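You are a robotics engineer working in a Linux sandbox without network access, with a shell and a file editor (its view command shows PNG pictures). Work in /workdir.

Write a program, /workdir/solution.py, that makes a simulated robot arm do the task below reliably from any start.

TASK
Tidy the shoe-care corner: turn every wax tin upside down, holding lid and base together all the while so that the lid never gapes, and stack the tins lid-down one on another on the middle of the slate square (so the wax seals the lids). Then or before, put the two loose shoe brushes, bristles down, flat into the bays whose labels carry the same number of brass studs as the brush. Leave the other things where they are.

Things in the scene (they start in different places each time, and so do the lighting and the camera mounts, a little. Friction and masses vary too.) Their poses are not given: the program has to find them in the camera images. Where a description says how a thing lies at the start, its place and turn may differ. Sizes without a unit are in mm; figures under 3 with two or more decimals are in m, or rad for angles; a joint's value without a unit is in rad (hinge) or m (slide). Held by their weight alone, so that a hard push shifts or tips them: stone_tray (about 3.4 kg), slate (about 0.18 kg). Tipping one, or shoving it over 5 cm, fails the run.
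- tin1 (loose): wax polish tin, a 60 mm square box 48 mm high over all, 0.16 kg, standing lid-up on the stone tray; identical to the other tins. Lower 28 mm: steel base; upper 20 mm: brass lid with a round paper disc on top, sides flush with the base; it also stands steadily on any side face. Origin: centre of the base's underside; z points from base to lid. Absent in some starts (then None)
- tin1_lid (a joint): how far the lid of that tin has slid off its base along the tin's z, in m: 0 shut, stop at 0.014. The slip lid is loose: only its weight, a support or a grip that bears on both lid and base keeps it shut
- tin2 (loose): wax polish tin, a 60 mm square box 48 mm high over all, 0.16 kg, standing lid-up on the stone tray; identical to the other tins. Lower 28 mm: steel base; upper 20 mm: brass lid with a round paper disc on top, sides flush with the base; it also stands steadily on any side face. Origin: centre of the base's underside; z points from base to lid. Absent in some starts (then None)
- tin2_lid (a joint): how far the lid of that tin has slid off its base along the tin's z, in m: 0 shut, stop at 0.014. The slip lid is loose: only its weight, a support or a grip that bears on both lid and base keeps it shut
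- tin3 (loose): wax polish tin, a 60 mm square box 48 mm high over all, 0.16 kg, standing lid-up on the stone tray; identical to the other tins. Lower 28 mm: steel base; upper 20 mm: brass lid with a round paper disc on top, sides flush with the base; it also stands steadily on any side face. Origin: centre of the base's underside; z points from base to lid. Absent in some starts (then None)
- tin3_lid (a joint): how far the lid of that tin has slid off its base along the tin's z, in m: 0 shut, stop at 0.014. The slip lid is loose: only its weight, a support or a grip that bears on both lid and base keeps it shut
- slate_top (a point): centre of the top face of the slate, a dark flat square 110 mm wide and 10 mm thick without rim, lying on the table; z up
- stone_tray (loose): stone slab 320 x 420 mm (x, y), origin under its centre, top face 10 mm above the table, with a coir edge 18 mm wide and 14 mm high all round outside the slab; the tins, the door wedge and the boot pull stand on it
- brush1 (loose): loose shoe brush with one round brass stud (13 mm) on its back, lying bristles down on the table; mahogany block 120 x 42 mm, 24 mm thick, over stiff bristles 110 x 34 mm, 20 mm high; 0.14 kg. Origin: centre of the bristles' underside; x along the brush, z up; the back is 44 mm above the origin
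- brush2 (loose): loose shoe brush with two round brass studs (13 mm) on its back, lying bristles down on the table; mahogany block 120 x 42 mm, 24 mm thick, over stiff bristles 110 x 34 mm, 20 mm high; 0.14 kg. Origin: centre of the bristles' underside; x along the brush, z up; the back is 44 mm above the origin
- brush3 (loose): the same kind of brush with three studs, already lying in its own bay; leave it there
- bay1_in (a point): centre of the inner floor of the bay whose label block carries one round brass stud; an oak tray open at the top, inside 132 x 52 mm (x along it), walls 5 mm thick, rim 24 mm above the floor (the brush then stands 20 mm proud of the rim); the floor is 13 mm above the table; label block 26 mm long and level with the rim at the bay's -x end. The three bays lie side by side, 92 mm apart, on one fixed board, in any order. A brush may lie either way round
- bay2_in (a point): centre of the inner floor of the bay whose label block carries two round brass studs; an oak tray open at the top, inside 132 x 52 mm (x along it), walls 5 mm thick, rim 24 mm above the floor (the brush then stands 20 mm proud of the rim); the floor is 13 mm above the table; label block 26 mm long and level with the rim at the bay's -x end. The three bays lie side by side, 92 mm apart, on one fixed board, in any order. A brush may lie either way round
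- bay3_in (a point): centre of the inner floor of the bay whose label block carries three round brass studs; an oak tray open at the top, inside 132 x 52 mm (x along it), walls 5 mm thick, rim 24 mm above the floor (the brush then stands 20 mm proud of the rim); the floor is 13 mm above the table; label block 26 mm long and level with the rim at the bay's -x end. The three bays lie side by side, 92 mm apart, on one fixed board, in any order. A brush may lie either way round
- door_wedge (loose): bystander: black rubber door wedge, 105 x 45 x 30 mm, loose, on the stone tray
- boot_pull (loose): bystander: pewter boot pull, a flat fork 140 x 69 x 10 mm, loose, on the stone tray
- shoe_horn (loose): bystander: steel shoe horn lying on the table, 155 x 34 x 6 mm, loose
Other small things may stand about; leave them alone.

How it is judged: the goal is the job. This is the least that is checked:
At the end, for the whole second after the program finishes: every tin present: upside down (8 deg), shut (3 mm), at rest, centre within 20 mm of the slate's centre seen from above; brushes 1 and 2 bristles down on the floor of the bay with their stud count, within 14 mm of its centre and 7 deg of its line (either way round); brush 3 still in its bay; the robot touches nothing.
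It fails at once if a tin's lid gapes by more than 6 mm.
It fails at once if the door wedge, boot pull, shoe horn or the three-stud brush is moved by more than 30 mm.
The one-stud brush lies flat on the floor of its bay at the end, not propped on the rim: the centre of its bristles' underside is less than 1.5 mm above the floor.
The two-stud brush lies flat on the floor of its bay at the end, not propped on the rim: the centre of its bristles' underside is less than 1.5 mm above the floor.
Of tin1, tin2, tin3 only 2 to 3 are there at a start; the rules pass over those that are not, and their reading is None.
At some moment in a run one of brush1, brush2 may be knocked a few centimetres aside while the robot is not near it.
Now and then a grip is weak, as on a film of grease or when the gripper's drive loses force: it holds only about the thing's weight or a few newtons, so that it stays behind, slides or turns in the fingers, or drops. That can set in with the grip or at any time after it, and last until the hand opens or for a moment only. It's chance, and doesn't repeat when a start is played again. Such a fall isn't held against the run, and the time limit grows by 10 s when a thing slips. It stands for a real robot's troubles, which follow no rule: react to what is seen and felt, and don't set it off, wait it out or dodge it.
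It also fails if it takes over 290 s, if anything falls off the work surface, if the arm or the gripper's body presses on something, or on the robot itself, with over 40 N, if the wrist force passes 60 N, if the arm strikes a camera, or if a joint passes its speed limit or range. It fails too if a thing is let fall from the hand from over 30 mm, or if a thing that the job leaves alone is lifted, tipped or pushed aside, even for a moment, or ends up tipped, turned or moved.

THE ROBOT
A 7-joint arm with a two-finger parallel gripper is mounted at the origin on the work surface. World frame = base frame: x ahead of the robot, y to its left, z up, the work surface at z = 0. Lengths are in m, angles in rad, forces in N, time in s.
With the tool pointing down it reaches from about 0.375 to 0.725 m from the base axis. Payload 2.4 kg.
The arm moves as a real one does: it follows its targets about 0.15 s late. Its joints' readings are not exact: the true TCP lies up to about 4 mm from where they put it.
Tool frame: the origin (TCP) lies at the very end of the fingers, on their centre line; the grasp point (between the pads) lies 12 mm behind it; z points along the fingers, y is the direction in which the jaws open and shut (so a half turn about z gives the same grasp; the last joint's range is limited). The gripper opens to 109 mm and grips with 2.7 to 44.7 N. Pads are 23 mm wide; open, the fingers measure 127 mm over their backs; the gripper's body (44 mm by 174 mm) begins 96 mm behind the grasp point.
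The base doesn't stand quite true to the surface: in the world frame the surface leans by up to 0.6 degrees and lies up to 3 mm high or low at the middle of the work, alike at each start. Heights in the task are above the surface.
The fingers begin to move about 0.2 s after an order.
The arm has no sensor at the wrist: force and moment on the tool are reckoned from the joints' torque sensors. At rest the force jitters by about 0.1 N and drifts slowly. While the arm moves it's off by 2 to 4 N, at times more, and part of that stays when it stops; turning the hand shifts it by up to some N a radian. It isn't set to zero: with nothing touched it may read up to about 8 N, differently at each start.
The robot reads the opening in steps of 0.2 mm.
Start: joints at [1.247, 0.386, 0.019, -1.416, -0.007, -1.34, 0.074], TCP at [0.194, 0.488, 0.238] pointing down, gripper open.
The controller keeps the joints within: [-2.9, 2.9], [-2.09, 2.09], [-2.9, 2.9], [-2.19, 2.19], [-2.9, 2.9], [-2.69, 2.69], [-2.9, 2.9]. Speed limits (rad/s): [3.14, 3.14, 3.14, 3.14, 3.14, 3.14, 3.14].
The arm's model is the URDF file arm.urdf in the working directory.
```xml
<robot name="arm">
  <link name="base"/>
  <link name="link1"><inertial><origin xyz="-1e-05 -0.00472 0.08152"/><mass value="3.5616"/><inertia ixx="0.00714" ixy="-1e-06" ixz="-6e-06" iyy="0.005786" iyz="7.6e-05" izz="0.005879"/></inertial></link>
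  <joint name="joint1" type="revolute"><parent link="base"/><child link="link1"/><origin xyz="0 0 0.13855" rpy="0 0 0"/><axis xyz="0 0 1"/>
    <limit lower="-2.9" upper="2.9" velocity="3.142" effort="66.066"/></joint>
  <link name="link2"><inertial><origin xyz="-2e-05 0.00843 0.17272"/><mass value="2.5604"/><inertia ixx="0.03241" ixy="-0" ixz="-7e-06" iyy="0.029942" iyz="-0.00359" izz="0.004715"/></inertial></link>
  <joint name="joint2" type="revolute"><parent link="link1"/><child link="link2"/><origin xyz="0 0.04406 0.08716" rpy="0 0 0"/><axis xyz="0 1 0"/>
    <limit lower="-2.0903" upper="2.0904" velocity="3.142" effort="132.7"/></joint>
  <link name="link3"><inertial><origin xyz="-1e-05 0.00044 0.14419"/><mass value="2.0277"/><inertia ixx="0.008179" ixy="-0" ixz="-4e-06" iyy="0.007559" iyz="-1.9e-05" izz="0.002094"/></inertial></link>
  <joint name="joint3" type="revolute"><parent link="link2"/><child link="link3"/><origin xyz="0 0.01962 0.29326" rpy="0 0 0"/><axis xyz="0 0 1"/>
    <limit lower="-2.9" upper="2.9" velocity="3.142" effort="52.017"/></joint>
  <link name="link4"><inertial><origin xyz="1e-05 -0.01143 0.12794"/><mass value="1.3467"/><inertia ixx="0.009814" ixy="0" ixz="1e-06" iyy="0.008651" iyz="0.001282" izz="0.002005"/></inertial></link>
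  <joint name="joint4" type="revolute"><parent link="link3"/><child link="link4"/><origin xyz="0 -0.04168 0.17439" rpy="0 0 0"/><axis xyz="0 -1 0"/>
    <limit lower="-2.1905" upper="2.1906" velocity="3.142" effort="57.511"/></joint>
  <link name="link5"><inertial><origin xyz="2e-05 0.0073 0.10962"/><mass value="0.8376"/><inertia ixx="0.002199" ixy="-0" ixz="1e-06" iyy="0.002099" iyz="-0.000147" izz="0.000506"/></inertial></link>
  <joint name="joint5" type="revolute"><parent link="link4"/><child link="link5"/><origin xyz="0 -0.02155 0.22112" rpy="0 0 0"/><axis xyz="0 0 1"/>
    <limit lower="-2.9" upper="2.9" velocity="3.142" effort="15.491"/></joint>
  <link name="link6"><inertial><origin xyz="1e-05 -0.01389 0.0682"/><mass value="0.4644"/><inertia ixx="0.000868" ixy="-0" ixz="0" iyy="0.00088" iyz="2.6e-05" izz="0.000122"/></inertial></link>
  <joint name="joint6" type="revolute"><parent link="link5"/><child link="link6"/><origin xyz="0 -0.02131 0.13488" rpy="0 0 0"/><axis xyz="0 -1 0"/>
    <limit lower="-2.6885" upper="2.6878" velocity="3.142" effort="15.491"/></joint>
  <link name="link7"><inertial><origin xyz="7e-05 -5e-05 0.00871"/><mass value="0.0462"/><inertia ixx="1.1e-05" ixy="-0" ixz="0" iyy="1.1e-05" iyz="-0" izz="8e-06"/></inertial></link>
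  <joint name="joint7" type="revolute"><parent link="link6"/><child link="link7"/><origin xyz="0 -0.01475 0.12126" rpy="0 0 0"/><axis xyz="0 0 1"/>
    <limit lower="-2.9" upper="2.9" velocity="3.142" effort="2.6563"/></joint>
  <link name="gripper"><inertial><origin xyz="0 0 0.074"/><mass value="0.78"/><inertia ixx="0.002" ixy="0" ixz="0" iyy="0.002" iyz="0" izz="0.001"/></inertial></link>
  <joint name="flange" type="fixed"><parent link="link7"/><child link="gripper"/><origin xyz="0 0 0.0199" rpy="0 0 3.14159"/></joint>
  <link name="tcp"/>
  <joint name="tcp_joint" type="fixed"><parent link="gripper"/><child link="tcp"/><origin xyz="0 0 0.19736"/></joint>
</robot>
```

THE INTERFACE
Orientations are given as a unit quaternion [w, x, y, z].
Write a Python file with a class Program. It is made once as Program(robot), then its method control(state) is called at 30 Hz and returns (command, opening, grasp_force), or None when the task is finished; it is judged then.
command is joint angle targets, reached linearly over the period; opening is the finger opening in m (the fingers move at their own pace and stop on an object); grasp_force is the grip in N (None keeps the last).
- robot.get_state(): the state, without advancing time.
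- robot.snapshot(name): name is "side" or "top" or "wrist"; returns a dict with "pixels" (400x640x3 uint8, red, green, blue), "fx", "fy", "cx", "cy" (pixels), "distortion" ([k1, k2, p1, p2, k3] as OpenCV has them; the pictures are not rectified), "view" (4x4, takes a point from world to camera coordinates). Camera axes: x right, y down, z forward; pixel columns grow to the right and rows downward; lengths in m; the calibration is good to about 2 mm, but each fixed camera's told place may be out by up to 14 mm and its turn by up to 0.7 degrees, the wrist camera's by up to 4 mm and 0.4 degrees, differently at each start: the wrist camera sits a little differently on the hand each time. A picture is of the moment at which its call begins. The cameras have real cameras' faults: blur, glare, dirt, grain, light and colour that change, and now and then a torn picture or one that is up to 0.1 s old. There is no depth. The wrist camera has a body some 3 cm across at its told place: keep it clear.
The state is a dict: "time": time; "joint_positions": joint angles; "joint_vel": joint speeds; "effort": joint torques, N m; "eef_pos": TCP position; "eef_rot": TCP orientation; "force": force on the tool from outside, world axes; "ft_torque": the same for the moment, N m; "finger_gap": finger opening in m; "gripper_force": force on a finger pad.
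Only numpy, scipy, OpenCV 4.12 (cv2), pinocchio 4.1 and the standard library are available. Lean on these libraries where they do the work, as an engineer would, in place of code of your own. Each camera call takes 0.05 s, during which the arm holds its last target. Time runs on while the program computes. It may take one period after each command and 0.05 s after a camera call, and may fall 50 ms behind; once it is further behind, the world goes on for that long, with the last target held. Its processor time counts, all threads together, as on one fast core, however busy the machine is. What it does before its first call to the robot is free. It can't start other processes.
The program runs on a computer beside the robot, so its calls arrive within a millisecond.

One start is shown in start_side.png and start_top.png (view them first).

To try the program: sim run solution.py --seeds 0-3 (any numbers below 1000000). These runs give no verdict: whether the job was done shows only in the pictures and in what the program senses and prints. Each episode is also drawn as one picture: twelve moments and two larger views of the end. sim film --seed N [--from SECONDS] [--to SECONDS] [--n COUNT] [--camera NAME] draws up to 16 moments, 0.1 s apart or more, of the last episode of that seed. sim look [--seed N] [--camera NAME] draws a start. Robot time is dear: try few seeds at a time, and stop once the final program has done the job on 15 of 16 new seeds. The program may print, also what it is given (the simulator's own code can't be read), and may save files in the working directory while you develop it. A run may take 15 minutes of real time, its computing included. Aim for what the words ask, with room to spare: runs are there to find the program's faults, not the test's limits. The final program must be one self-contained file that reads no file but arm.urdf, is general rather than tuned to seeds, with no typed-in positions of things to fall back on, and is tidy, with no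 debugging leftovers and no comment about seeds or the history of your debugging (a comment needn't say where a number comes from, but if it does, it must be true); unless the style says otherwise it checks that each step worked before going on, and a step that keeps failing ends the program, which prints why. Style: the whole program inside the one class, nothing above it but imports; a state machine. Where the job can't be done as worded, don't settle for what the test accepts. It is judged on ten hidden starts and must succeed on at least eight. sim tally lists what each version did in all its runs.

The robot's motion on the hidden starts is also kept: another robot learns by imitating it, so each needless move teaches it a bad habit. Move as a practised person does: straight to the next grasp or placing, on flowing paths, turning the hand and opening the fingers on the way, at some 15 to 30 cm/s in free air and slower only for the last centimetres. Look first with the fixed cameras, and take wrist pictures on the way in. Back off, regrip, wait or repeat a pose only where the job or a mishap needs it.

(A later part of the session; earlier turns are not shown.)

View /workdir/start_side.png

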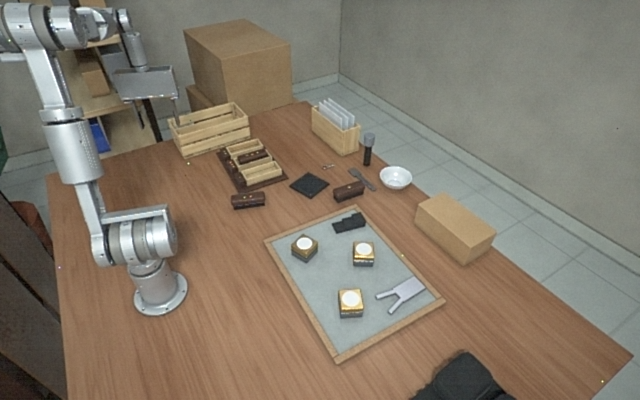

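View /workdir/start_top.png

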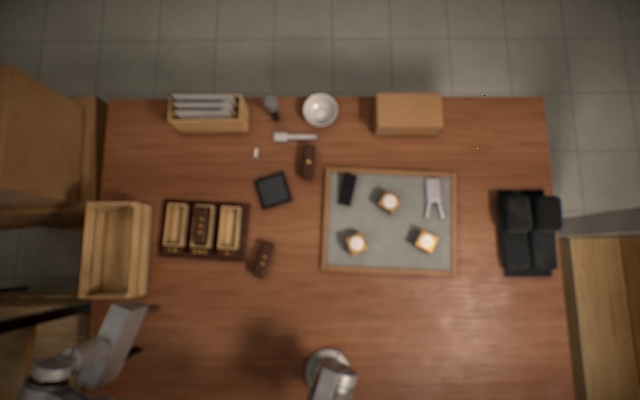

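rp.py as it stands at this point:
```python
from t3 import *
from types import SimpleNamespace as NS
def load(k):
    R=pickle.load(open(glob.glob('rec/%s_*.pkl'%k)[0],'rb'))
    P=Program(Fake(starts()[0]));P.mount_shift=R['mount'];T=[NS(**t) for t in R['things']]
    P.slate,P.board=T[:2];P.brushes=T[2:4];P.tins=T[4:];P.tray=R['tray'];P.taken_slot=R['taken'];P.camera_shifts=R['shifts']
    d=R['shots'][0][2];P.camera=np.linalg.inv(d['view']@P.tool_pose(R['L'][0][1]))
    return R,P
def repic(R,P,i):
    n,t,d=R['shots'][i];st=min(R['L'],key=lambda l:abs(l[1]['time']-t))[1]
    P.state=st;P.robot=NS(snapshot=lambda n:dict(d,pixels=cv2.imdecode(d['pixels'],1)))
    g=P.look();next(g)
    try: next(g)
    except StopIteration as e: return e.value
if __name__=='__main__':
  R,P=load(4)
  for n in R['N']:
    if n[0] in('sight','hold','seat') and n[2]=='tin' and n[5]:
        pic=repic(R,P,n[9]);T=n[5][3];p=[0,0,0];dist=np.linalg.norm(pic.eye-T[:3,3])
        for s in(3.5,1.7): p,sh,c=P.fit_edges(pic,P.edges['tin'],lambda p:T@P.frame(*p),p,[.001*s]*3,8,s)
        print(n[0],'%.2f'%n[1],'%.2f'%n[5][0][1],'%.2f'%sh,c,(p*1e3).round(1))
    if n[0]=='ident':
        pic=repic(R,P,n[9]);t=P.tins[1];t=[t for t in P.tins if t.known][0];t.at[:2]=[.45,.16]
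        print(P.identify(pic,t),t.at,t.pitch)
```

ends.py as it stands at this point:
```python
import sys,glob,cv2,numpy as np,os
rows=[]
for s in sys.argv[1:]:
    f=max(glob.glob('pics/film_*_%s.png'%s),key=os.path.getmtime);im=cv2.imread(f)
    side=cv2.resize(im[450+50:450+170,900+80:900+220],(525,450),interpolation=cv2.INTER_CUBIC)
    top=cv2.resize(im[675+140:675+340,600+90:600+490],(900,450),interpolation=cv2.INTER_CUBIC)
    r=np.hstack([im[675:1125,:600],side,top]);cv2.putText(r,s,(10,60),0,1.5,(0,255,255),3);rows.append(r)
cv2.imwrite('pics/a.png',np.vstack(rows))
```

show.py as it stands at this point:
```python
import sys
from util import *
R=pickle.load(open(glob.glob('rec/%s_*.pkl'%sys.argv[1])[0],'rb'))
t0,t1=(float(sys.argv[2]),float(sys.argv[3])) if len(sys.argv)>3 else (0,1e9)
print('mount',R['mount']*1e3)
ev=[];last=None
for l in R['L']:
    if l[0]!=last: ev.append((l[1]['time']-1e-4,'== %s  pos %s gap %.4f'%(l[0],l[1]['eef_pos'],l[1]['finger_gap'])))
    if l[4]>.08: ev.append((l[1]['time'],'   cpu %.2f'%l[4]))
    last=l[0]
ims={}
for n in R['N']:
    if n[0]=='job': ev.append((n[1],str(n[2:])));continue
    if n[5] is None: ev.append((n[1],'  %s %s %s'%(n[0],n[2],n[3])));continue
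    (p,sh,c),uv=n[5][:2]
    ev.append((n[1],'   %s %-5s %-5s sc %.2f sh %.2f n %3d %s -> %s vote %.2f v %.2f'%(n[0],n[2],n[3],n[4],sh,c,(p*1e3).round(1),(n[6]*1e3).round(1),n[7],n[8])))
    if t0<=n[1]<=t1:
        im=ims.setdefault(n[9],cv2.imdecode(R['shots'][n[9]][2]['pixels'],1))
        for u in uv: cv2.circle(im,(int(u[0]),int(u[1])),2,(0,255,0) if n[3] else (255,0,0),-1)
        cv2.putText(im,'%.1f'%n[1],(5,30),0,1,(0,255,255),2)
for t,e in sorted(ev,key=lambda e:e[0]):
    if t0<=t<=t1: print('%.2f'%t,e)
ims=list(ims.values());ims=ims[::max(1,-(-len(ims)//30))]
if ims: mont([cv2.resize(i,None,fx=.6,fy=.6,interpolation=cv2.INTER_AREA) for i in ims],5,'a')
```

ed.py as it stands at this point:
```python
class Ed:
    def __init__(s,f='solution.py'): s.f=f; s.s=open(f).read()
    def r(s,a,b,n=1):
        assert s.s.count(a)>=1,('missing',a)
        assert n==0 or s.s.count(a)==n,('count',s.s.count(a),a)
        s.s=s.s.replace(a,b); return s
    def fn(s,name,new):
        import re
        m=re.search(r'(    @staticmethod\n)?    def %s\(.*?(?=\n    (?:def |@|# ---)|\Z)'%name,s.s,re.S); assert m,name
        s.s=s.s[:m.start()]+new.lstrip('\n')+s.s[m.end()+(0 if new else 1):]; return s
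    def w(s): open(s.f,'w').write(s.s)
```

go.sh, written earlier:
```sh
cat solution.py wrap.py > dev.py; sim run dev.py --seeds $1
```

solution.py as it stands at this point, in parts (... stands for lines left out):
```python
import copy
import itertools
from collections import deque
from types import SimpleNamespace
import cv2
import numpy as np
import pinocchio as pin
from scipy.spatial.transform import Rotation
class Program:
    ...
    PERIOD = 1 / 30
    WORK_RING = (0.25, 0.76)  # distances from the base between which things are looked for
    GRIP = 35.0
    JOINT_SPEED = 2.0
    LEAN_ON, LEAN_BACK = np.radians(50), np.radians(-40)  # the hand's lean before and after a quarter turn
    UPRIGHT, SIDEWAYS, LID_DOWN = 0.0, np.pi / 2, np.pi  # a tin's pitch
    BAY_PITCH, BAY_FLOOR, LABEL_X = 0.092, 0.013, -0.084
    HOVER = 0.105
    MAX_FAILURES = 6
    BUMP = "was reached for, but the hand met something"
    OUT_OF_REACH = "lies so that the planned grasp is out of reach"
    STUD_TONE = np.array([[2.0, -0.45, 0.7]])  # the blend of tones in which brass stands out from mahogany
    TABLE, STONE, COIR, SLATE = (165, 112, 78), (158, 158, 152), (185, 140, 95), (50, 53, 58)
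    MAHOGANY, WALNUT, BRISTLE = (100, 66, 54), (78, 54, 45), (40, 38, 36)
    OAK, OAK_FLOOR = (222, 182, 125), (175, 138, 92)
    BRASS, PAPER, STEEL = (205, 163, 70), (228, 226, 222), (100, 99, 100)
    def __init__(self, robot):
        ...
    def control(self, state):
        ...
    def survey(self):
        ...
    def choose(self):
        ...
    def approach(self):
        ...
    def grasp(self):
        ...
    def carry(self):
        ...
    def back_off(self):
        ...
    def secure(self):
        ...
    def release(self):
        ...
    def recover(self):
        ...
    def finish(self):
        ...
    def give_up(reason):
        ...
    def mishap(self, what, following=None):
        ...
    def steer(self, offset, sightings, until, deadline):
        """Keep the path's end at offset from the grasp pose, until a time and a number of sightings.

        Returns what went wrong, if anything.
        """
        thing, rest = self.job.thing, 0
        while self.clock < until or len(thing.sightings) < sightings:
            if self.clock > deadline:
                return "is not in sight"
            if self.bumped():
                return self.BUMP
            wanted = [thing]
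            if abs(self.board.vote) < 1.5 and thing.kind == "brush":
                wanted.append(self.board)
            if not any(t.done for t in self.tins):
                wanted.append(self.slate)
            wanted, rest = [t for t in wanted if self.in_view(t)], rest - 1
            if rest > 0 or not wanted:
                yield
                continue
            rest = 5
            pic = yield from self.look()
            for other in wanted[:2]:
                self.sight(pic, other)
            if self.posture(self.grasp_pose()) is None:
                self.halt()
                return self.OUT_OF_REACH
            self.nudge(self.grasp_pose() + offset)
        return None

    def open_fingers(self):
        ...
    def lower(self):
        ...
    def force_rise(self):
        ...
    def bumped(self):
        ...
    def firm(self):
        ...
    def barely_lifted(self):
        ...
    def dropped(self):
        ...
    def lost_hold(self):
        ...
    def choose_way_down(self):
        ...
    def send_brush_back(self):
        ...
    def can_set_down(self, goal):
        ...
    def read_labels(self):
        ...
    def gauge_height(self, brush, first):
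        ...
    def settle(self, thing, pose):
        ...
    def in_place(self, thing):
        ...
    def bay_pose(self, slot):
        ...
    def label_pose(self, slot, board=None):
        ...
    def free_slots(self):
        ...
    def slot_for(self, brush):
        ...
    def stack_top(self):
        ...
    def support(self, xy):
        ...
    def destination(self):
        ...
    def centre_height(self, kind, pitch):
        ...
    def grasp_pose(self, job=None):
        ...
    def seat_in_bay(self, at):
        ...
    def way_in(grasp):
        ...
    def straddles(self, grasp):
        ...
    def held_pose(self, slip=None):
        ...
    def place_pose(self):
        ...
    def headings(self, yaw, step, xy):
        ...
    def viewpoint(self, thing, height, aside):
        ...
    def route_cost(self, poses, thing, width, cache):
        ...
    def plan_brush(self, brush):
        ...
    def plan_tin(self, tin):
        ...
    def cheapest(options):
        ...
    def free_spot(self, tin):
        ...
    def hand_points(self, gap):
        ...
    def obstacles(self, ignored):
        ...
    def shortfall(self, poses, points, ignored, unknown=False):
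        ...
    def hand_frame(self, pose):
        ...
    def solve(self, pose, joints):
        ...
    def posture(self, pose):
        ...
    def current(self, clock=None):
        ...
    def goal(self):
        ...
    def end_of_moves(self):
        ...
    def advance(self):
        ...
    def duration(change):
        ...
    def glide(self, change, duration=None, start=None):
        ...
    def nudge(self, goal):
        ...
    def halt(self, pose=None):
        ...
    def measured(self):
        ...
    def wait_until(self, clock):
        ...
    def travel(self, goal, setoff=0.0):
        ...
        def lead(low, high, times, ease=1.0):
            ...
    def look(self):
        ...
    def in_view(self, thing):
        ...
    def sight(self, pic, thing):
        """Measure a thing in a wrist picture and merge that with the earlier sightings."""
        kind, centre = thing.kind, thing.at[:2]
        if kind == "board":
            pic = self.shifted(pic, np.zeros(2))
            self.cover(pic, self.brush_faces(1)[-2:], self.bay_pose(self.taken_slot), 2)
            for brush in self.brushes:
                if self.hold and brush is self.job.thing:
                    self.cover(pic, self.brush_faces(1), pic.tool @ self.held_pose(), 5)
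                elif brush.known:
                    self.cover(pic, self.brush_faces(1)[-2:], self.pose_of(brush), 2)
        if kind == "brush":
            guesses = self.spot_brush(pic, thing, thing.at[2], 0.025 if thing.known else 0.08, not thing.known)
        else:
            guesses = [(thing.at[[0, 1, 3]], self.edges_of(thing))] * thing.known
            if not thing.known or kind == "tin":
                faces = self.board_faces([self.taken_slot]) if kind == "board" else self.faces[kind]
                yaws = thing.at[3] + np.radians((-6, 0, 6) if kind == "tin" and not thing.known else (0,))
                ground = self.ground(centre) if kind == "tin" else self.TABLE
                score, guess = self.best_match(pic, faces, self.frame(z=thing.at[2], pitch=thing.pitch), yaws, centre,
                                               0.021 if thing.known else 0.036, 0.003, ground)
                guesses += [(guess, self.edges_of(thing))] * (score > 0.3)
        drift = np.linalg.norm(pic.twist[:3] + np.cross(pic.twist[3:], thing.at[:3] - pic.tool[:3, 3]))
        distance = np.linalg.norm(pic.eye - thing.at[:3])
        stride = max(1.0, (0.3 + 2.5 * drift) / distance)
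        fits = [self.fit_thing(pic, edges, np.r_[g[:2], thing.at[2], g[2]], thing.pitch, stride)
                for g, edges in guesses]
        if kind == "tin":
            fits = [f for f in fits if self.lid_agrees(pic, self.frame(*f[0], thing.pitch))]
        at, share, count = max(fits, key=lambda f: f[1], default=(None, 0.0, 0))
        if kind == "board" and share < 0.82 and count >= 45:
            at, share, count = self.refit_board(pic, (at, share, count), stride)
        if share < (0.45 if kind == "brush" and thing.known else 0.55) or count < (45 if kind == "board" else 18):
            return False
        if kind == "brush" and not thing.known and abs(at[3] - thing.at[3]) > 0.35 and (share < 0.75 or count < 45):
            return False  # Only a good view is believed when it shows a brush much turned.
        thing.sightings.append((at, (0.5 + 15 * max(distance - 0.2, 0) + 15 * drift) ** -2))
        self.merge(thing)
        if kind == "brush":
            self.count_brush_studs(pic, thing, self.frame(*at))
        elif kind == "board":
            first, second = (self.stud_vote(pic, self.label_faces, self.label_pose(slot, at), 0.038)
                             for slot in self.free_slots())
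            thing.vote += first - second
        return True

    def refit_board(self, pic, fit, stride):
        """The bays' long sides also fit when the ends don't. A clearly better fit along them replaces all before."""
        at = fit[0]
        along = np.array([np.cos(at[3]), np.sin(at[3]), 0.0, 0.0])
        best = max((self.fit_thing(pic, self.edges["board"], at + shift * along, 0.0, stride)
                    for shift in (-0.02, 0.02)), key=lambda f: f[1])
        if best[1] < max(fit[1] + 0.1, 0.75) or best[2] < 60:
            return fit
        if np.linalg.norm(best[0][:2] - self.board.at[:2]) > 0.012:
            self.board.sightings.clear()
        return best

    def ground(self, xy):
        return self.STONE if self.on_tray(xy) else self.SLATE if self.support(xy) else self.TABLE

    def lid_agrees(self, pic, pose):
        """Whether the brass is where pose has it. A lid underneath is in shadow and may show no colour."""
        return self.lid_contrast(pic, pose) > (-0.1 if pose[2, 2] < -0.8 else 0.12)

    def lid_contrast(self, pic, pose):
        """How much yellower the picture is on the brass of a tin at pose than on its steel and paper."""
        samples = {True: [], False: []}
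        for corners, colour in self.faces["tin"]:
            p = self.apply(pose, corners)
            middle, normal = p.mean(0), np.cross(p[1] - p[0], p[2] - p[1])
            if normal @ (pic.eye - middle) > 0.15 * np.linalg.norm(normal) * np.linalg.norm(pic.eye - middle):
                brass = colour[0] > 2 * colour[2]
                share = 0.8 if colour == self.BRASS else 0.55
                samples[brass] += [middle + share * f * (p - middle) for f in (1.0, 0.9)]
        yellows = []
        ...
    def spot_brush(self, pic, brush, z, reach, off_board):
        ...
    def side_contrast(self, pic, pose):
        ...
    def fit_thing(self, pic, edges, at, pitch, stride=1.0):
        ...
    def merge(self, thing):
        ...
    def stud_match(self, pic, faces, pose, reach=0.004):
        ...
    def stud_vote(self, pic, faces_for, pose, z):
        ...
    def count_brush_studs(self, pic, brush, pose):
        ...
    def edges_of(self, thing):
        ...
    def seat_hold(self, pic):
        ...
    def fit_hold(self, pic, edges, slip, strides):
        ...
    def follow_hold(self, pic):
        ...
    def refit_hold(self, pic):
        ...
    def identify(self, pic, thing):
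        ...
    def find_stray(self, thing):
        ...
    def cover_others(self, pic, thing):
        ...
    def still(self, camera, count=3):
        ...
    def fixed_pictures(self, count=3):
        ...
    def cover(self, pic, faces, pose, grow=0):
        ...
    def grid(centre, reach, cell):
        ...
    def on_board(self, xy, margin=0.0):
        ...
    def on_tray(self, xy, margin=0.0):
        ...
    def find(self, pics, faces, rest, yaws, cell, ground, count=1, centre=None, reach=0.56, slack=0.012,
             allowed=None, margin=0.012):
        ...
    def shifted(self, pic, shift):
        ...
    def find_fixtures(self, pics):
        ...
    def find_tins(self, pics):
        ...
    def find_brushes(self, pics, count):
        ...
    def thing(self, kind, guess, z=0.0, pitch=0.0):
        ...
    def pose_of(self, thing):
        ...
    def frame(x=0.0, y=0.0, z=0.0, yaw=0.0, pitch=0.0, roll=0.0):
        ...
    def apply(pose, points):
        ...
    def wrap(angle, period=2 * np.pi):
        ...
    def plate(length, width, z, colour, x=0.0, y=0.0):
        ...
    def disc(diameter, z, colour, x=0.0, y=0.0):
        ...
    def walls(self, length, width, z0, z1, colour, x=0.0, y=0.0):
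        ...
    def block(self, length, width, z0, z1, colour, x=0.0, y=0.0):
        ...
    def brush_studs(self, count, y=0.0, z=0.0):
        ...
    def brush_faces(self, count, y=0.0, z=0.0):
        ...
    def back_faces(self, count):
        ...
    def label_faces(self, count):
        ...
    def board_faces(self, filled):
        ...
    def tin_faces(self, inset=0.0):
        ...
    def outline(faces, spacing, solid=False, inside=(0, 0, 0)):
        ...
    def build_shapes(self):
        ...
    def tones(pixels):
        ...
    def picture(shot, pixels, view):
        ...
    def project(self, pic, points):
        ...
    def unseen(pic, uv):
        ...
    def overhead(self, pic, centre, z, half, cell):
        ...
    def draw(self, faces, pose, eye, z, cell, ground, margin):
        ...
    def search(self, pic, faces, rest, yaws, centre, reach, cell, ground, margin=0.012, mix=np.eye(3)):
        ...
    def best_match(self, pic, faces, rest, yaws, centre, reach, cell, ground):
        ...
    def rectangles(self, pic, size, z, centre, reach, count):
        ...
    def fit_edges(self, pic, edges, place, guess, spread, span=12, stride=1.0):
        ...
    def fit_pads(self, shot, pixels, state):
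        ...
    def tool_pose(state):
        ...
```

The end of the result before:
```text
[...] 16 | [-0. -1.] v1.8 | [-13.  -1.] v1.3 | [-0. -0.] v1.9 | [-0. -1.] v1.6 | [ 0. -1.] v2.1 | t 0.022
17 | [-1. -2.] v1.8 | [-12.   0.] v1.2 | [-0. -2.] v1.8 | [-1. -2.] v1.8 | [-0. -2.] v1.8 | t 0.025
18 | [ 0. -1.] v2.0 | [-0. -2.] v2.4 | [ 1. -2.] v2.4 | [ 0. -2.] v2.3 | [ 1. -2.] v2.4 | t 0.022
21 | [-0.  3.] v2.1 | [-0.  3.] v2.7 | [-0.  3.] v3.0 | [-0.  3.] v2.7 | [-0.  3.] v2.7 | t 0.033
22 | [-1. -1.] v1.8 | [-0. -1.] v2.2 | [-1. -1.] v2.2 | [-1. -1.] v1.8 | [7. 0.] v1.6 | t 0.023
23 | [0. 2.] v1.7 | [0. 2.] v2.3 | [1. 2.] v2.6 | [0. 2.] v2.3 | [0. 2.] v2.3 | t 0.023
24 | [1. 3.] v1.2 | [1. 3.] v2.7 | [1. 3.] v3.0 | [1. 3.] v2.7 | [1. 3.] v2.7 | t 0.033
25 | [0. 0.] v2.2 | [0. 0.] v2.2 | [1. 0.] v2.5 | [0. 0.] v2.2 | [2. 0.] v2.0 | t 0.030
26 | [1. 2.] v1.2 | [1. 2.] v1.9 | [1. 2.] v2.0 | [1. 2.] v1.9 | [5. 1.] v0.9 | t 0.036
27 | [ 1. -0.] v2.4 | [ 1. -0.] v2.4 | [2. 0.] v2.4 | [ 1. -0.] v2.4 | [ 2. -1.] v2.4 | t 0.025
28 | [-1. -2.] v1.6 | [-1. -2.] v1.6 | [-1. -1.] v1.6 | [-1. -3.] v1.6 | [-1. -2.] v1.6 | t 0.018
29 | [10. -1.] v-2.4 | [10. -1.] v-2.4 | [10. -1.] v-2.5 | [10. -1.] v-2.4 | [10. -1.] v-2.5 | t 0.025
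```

```bash
cd /workdir && cat > t13.py <<'E'
from rp import *
R,P=load(29);print(P.board.home,P.board.at)
P.board=P.thing('board',P.board.home)
for b in P.brushes: b.known=False
for n in R['N']:
    if n[0]=='sight' and n[2]=='board' and n[1]<8:
        pic=repic(R,P,n[9]);r=P.sight(pic,P.board);print('%.2f'%n[1],r,P.board.at,round(P.board.vote,2),len(P.board.sightings),P.fit_thing(pic,P.edges['board'],P.board.at,0.,1.5)[1:])
# brush sightings in all records: any that the new gate would refuse, or large yaw errors
for k in list(range(6,19))+list(range(25,29)):
    R,P=load(k);S=[n for n in R['N'] if n[0]=='sight' and n[2]=='brush' and n[3]]
    print(k,[(round(n[1],1),round(n[5][0][1],2),n[5][0][2],round(float(n[5][0][0][2]-m[6][3]),2)) for n,m in zip(S,S[3:]) if m[1]-n[1]<1 and abs(n[5][0][0][2]-m[6][3])>.1])
E
python t13.py
```

```text
[ 0.5075  0.335  -0.0524] [ 0.5027  0.3351  0.     -0.067 ]
2.58 True [ 0.5079  0.3281  0.     -0.0934] 0.0 1 (0.6122448979591837, 49)
2.79 True [ 0.5301  0.3265  0.     -0.0751] -0.53 1 (0.7833333333333333, 60)
3.01 True [ 0.5301  0.3265  0.     -0.0751] -1.1 2 (0.5526315789473685, 114)
3.23 True [ 0.527   0.3319  0.     -0.0696] -1.98 3 (0.4808743169398907, 183)
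3.44 True [ 0.5301  0.3326  0.     -0.0751] -2.43 4 (0.42105263157894735, 228)
3.66 True [ 0.5324  0.3335  0.     -0.0929] -2.43 5 (0.588957055214724, 163)
3.88 True [ 0.5322  0.3339  0.     -0.0782] -2.43 6 (0.4444444444444444, 81)
7.58 True [ 0.5282  0.3338  0.     -0.068 ] -3.69 7 (0.9868421052631579, 76)
7.66 True [ 0.5287  0.3337  0.     -0.0679] -4.99 8 (0.9857142857142858, 70)
7.74 True [ 0.5286  0.3336  0.     -0.0675] -6.31 9 (0.9857142857142858, 70)
7.83 True [ 0.5286  0.3336  0.     -0.0675] -7.59 10 (1.0, 70)
6 [(9.3, 0.7, 40, -0.15), (9.5, 0.9, 50, -0.15)]
7 []
8 []
9 []
10 []
11 []
12 []
13 []
14 []
15 []
16 []
17 []
18 []
25 []
26 []
27 []
28 []
```

```bash
cd /workdir && python -m pyflakes solution.py; md5sum solution.py; sim run solution.py --seeds 207 | grep -v drawn; sim run solution.py --seeds 300-303 | grep -v drawn; python ends.py 300 301 302 303
```

View /workdir/pics/a.png

```text
57656ebd2af42b870dbffd39893eed4b  solution.py
seed 207: ran (55.55 s, 1.48 s of it while the program computed)
  peaks (forces smoothed over 0.04 s; joint_speed as a share of its limit): {'wrist_N': 6.76, 'joint_speed': 0.83}
  printed:
    11.7 s: the brush is held too weakly.
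    36.4 s: the tin is held too weakly.
    Done: 3 tins stacked lid-down, both brushes in their bays.
1 run
seed 300: ran (51.59 s, 1.51 s of it while the program computed)
  peaks (forces smoothed over 0.04 s; joint_speed as a share of its limit): {'wrist_N': 10.88, 'joint_speed': 0.72}
  printed:
    Done: 3 tins stacked lid-down, both brushes in their bays.
seed 301: ran (76.58 s, 1.88 s of it while the program computed)
  peaks (forces smoothed over 0.04 s; joint_speed as a share of its limit): {'wrist_N': 12.82, 'joint_speed': 0.89}
  printed:
    14.3 s: the brush is not seen in its place.
    25.5 s: the brush is not seen in its place.
    52.8 s: the tin shifted in the fingers.
    Done: 3 tins stacked lid-down, both brushes in their bays.
seed 302: ran (40.52 s, 1.85 s of it while the program computed)
  peaks (forces smoothed over 0.04 s; joint_speed as a share of its limit): {'wrist_N': 10.74, 'joint_speed': 0.74}
  printed:
    Done: 2 tins stacked lid-down, both brushes in their bays.
seed 303: ran (39.98 s, 1.46 s of it while the program computed)
  peaks (forces smoothed over 0.04 s; joint_speed as a share of its limit): {'wrist_N': 9.14, 'joint_speed': 0.67}
  printed:
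    Done: 2 tins stacked lid-down, both brushes in their bays.
4 run
```

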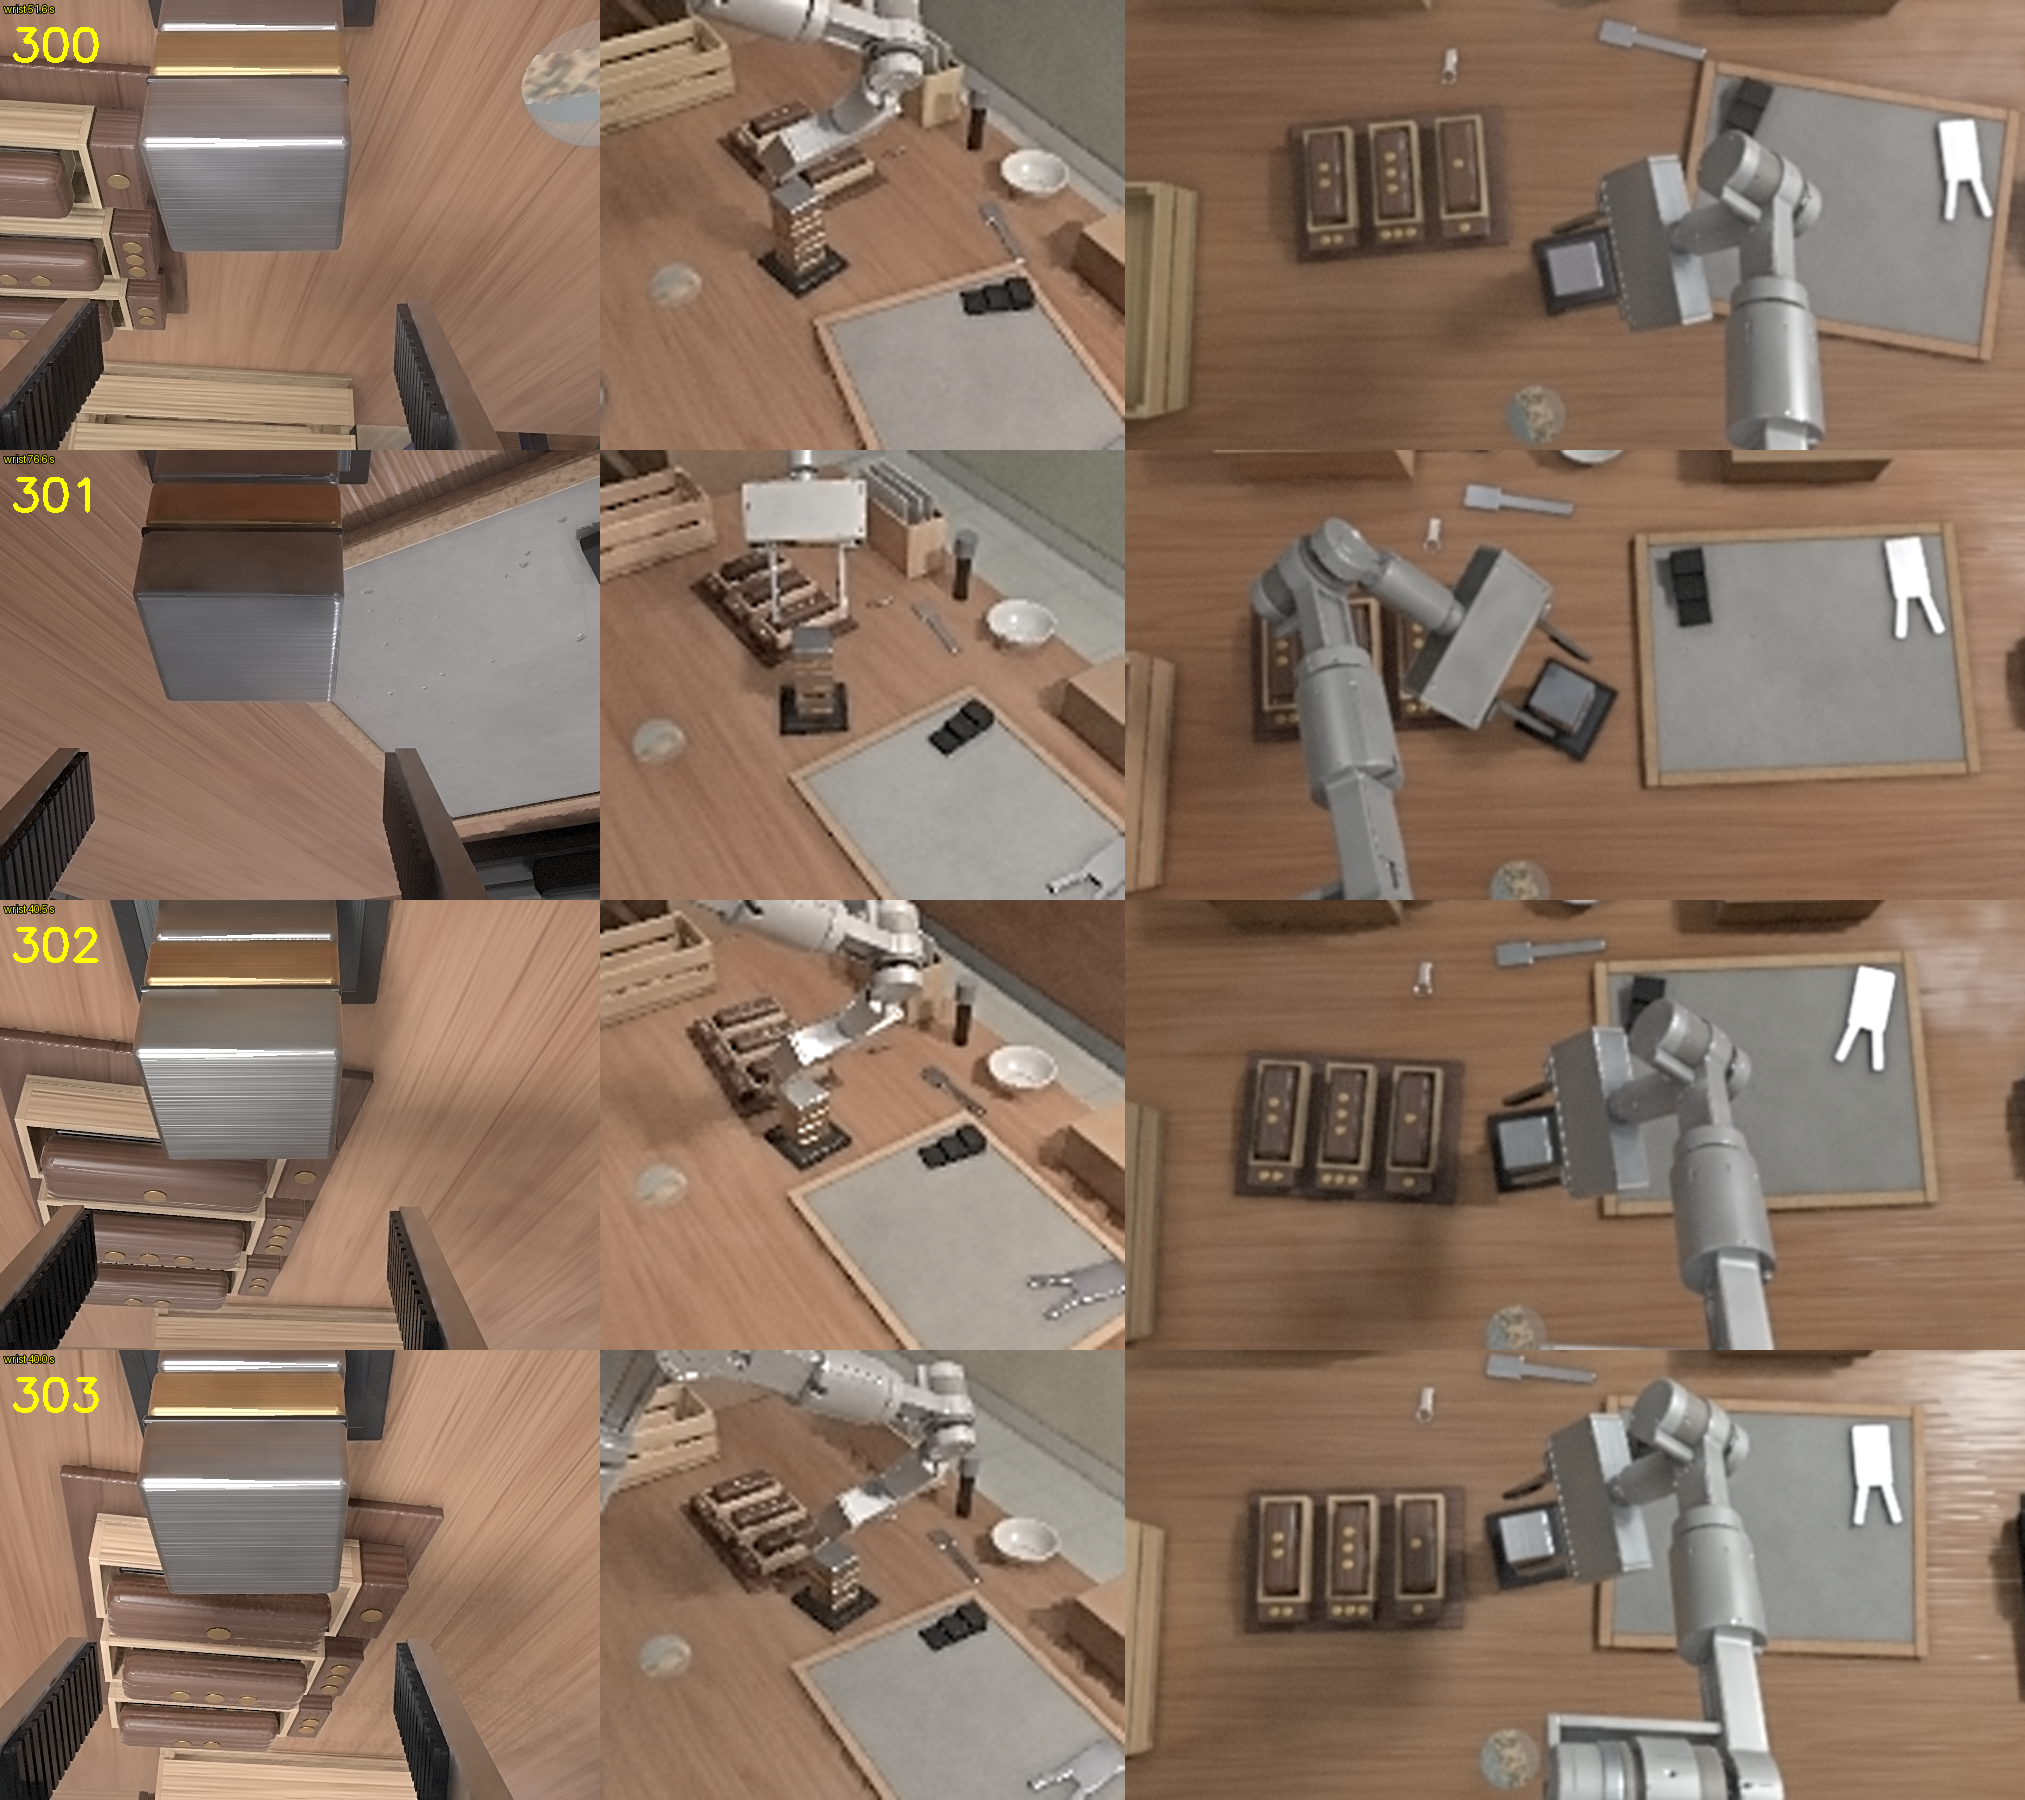

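```bash
cd /workdir && md5sum solution.py; cat inject.txt; sim film --seed 301 --from 51 --to 57 --n 16 --camera wrist; cp pics/$(ls -t pics | head -1) pics/b.png; sh go.sh 301 | grep -v drawn; ls rec | sort -n | tail -1; python show.py 30 11 16 | grep -v "hold brush True"
```

View /workdir/pics/a.png

View /workdir/pics/b.png

```text
57656ebd2af42b870dbffd39893eed4b  solution.py
[],{}
picture: /workdir/pics/part_10_301.png
seed 301: ran (77.09 s, 2.19 s of it while the program computed)
  peaks (forces smoothed over 0.04 s; joint_speed as a share of its limit): {'wrist_N': 12.27, 'joint_speed': 0.89}
  printed:
    14.3 s: the brush is not seen in its place.
    25.4 s: the brush is not seen in its place.
    34.4 s: the brush is held too weakly.
    Done: 3 tins stacked lid-down, both brushes in their bays.
    rec/30_75.pkl
1 run
30_75.pkl
mount [-2.2402 -0.7496  0.5004]
11.12    sight brush True  sc 0.00 sh 0.96 n  49 [355.8 402.3  55.7] -> [355.8 402.5   0.   60.1] vote 3.23 v 0.10
11.40 == grasp  pos [0.3574 0.4015 0.0385] gap 0.0679
11.87 == carry  pos [0.356  0.4024 0.0331] gap 0.0418
11.87    seat brush True  sc 0.00 sh 0.94 n  34 [-0.] -> [-0. -0. -0.] vote 0.00 v 34.99
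12.77    sight board True  sc 0.00 sh 0.95 n  78 [560.3 351.5  60.5] -> [560.7 351.7   0.   63. ] vote 2.74 v 0.26
12.98    sight board True  sc 0.00 sh 0.99 n 115 [558.7 351.6  60.9] -> [560.7 351.8   0.   63.3] vote 2.74 v 0.27
13.20    sight board True  sc 0.00 sh 0.94 n 110 [578.1 353.1  46.3] -> [578.1 353.1   0.   46.3] vote 2.74 v 0.19
13.75 == release  pos [0.5726 0.3527 0.0521] gap 0.0418
14.12    sight board True  sc 0.00 sh 0.91 n 105 [561.1 351.8  63.6] -> [561.1 351.8   0.   63.6] vote 2.74 v 0.02
14.12    sight brush True  sc 0.00 sh 0.88 n  43 [568.4 354.9  52.6] -> [568.4 354.9  13.   52.6] vote 3.84 v 0.02
14.12 ('offset', np.False_, array([7.5, 2.7]))
14.20    sight board True  sc 0.00 sh 0.91 n 115 [561.1 351.7  61.9] -> [561.1 351.7   0.   62.8] vote 2.74 v 0.02
14.20    sight brush True  sc 0.00 sh 0.69 n  42 [568.3 355.6 -54.7] -> [568.3 355.6  13.  -54.7] vote 4.49 v 0.02
14.20 ('offset', np.False_, array([7.4, 3.5]))
14.28 == recover  pos [0.5802 0.3522 0.0527] gap 0.0677
14.28    sight board True  sc 0.00 sh 0.93 n 114 [561.1 351.5  62.9] -> [561.1 351.6   0.   62.8] vote 2.74 v 0.01
14.28    sight brush True  sc 0.00 sh 0.64 n  42 [568.3 355.6 -82.5] -> [568.3 355.6  13.  -69.9] vote 5.14 v 0.01
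14.28 ('offset', np.False_, array([7.4, 3.5]))
15.30    cpu 0.15
15.30    ident brush True  sc 0.00 sh 0.00 n   0 [568.8 355.8  10.   61.7] -> [568.8 355.8  10.   61.7] vote 0.00 v 0.00
```

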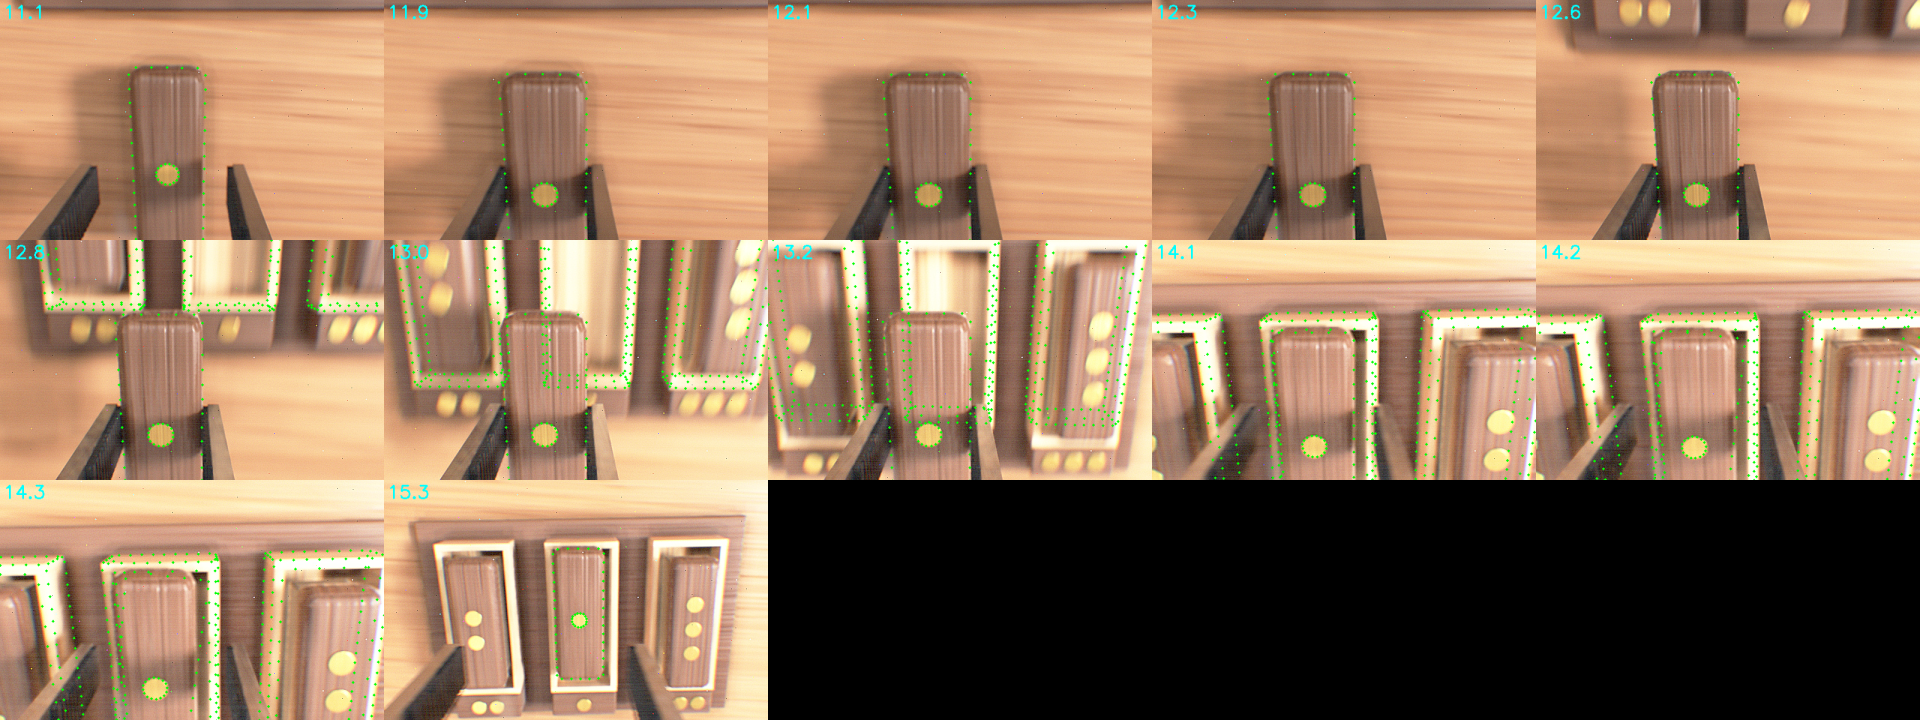

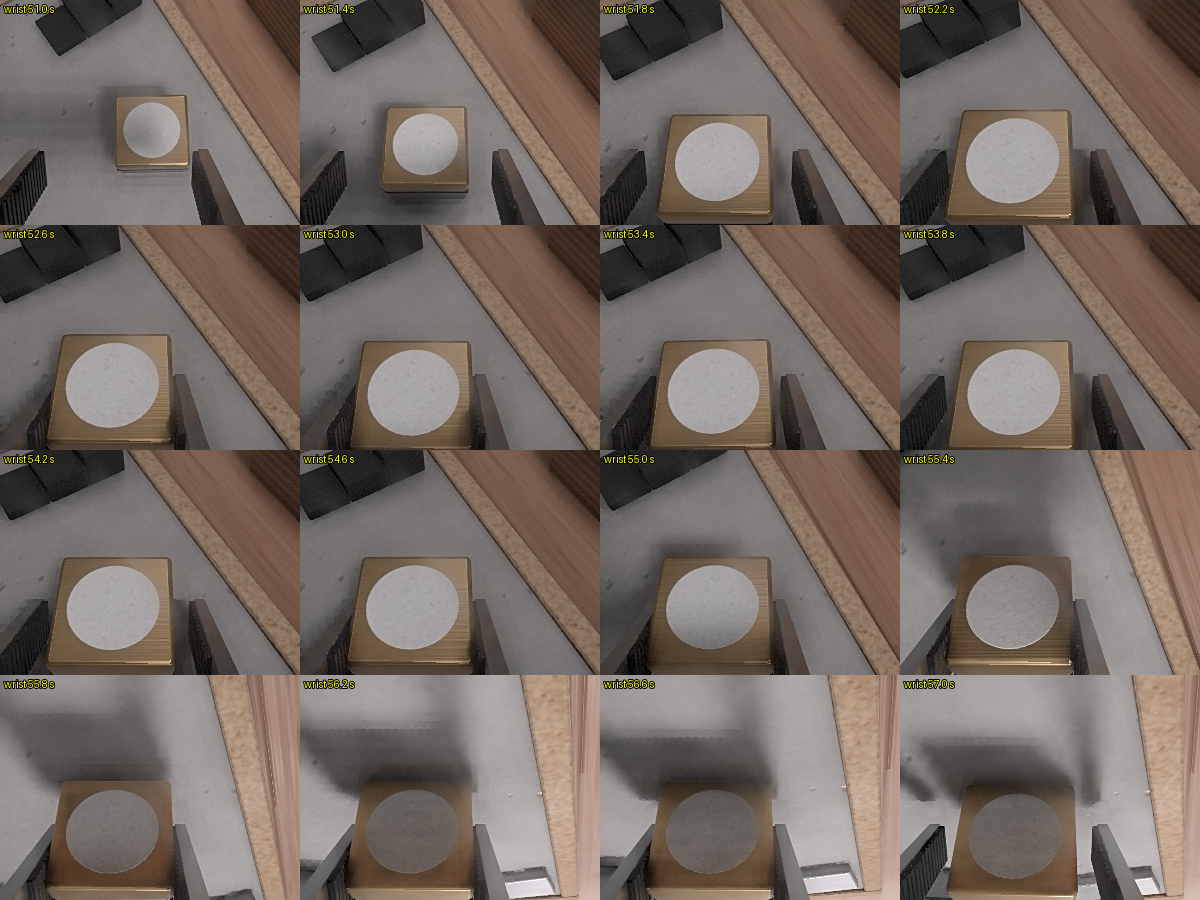

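```bash
cd /workdir && cp solution.py sol_v21.py && cat > e8.py <<'E'
from ed import Ed
e=Ed()
e.r('''        if kind == "board" and share < 0.82 and count >= 45:
''','''        if kind == "board" and share < 0.82 and count >= 45 and not self.labels_read():
''')
e.r('''            first, second = (self.stud_vote(pic, self.label_faces, self.label_pose(slot, at), 0.038)
                             for slot in self.free_slots())
            thing.vote += first - second
''','''            thing.vote += self.label_vote(pic, at)
''')
e.r('if abs(self.board.vote) < 1.5 and thing.kind == "brush":','if thing.kind == "brush" and not self.labels_read():')
e.fn('refit_board','''
    def refit_board(self, pic, fit, stride):
        """The bays' long sides also fit when their ends don't, so try further along them.

        A clearly better fit that has the labels' studs in their places replaces all earlier sightings.
        """
        at = fit[0]
        along = np.array([np.cos(at[3]), np.sin(at[3]), 0.0, 0.0])
        best = max((self.fit_thing(pic, self.edges["board"], at + shift * along, 0.0, stride)
                    for shift in (-0.02, 0.02)), key=lambda f: f[1])
        if best[1] < max(fit[1] + 0.1, 0.75) or best[2] < 60 or abs(self.label_vote(pic, best[0])) < 0.2:
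            return fit
        if np.linalg.norm(best[0][:2] - self.board.at[:2]) > 0.012:
            self.board.sightings, self.board.vote = [], 0.0
        return best

    def labels_read(self):
        return abs(self.board.vote) >= 1.5

    def label_vote(self, pic, board):
        """Positive if the first free bay's label shows one stud and the second's two, negative if the reverse."""
        first, second = (self.stud_vote(pic, self.label_faces, self.label_pose(slot, board), 0.038)
                         for slot in self.free_slots())
        return first - second
''')
e.w()
E
python e8.py; awk 'length>120{print NR": "$0}' solution.py; python -m pyflakes solution.py; cat > t14.py <<'E'
# replay every board sighting of a record, with the held and placed brushes covered as in the run
import sys,importlib,t3
t3.Program=importlib.import_module(sys.argv[1]).Program
from rp import *
for k in list(range(6,19))+list(range(25,31)):
    R,P=load(k); true=P.board.at.copy(); tv=P.board.vote
    if k==29: true[:2]=.5286,.3336;tv=-1
    final=[b.at.copy() for b in P.brushes]
    P.board=P.thing('board',np.r_[P.board.home[:2],true[3]])
    order=sorted(P.brushes,key=lambda b:-np.linalg.norm(b.home[:2]-[.194,.488]))
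    rel=[l[1]['time'] for a,l in zip(R['L'],R['L'][1:]) if l[0]=='release' and a[0]!='release']
    worst=0;at_rel=[]
    for n in R['N']:
        if n[0]=='sight' and n[2]=='board':
            l=min(R['L'],key=lambda l:abs(l[1]['time']-n[1]));done=min(2,sum(t<n[1] for t in rel))
            for i,b in enumerate(order): b.known=i<done and k!=29
            held=l[0] in('carry','secure') and l[1]['finger_gap']<.05
            P.job=NS(thing=order[min(done,1)]);P.hold=NS(grip=P.frame(z=.033,roll=np.pi),slip=np.zeros(3)) if held else None
            P.sight(repic(R,P,n[9]),P.board)
            if held: worst=max(worst,np.linalg.norm((P.board.at-true)[:2]))
    print(k,'worst while carrying %.0f'%(worst*1e3),'v %.1f'%(P.board.vote*np.sign(tv or 1)),end=' | ')
print()
E
for m in sol_v20 sol_v21 solution; do echo $m; python t14.py $m; done
```

```text
sol_v20
6 worst while carrying 1 v 3.4 | 7 worst while carrying 2 v 2.9 | 8 worst while carrying 27 v -0.0 | 9 worst while carrying 4 v 2.8 | 10 worst while carrying 4 v 2.6 | 11 worst while carrying 26 v 0.4 | 12 worst while carrying 2 v 1.9 | 13 worst while carrying 3 v 2.8 | 14 worst while carrying 5 v 2.0 | 15 worst while carrying 5 v 2.0 | 16 worst while carrying 1 v 3.5 | 17 worst while carrying 2 v 1.8 | 18 worst while carrying 1 v 2.6 | 25 worst while carrying 1 v 3.7 | 26 worst while carrying 2 v 1.7 | 27 worst while carrying 3 v 2.3 | 28 worst while carrying 3 v 1.6 | 29 worst while carrying 26 v -0.0 | 30 worst while carrying 1 v 4.1 | 
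sol_v21
6 worst while carrying 1 v 3.4 | 7 worst while carrying 2 v 2.9 | 8 worst while carrying 2 v 2.0 | 9 worst while carrying 4 v 2.8 | 10 worst while carrying 3 v 3.6 | 11 worst while carrying 3 v 2.0 | 12 worst while carrying 1 v 3.1 | 13 worst while carrying 3 v 2.8 | 14 worst while carrying 3 v 2.0 | 15 worst while carrying 1 v 4.9 | 16 worst while carrying 1 v 3.5 | 17 worst while carrying 2 v 1.8 | 18 worst while carrying 1 v 2.6 | 25 worst while carrying 1 v 4.1 | 26 worst while carrying 2 v 1.7 | 27 worst while carrying 2 v 3.5 | 28 worst while carrying 3 v 1.6 | 29 worst while carrying 0 v 27.7 | 30 worst while carrying 18 v 4.1 | 
solution
6 worst while carrying 1 v 3.4 | 7 worst while carrying 2 v 2.9 | 8 worst while carrying 2 v 2.0 | 9 worst while carrying 4 v 2.8 | 10 worst while carrying 3 v 3.6 | 11 worst while carrying 3 v 2.0 | 12 worst while carrying 1 v 3.1 | 13 worst while carrying 3 v 2.8 | 14 worst while carrying 3 v 2.0 | 15 worst while carrying 1 v 4.9 | 16 worst while carrying 1 v 3.5 | 17 worst while carrying 2 v 1.8 | 18 worst while carrying 1 v 2.6 | 25 worst while carrying 1 v 4.1 | 26 worst while carrying 2 v 1.7 | 27 worst while carrying 2 v 3.5 | 28 worst while carrying 3 v 1.6 | 29 worst while carrying 0 v 27.7 | 30 worst while carrying 1 v 4.1 |
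```

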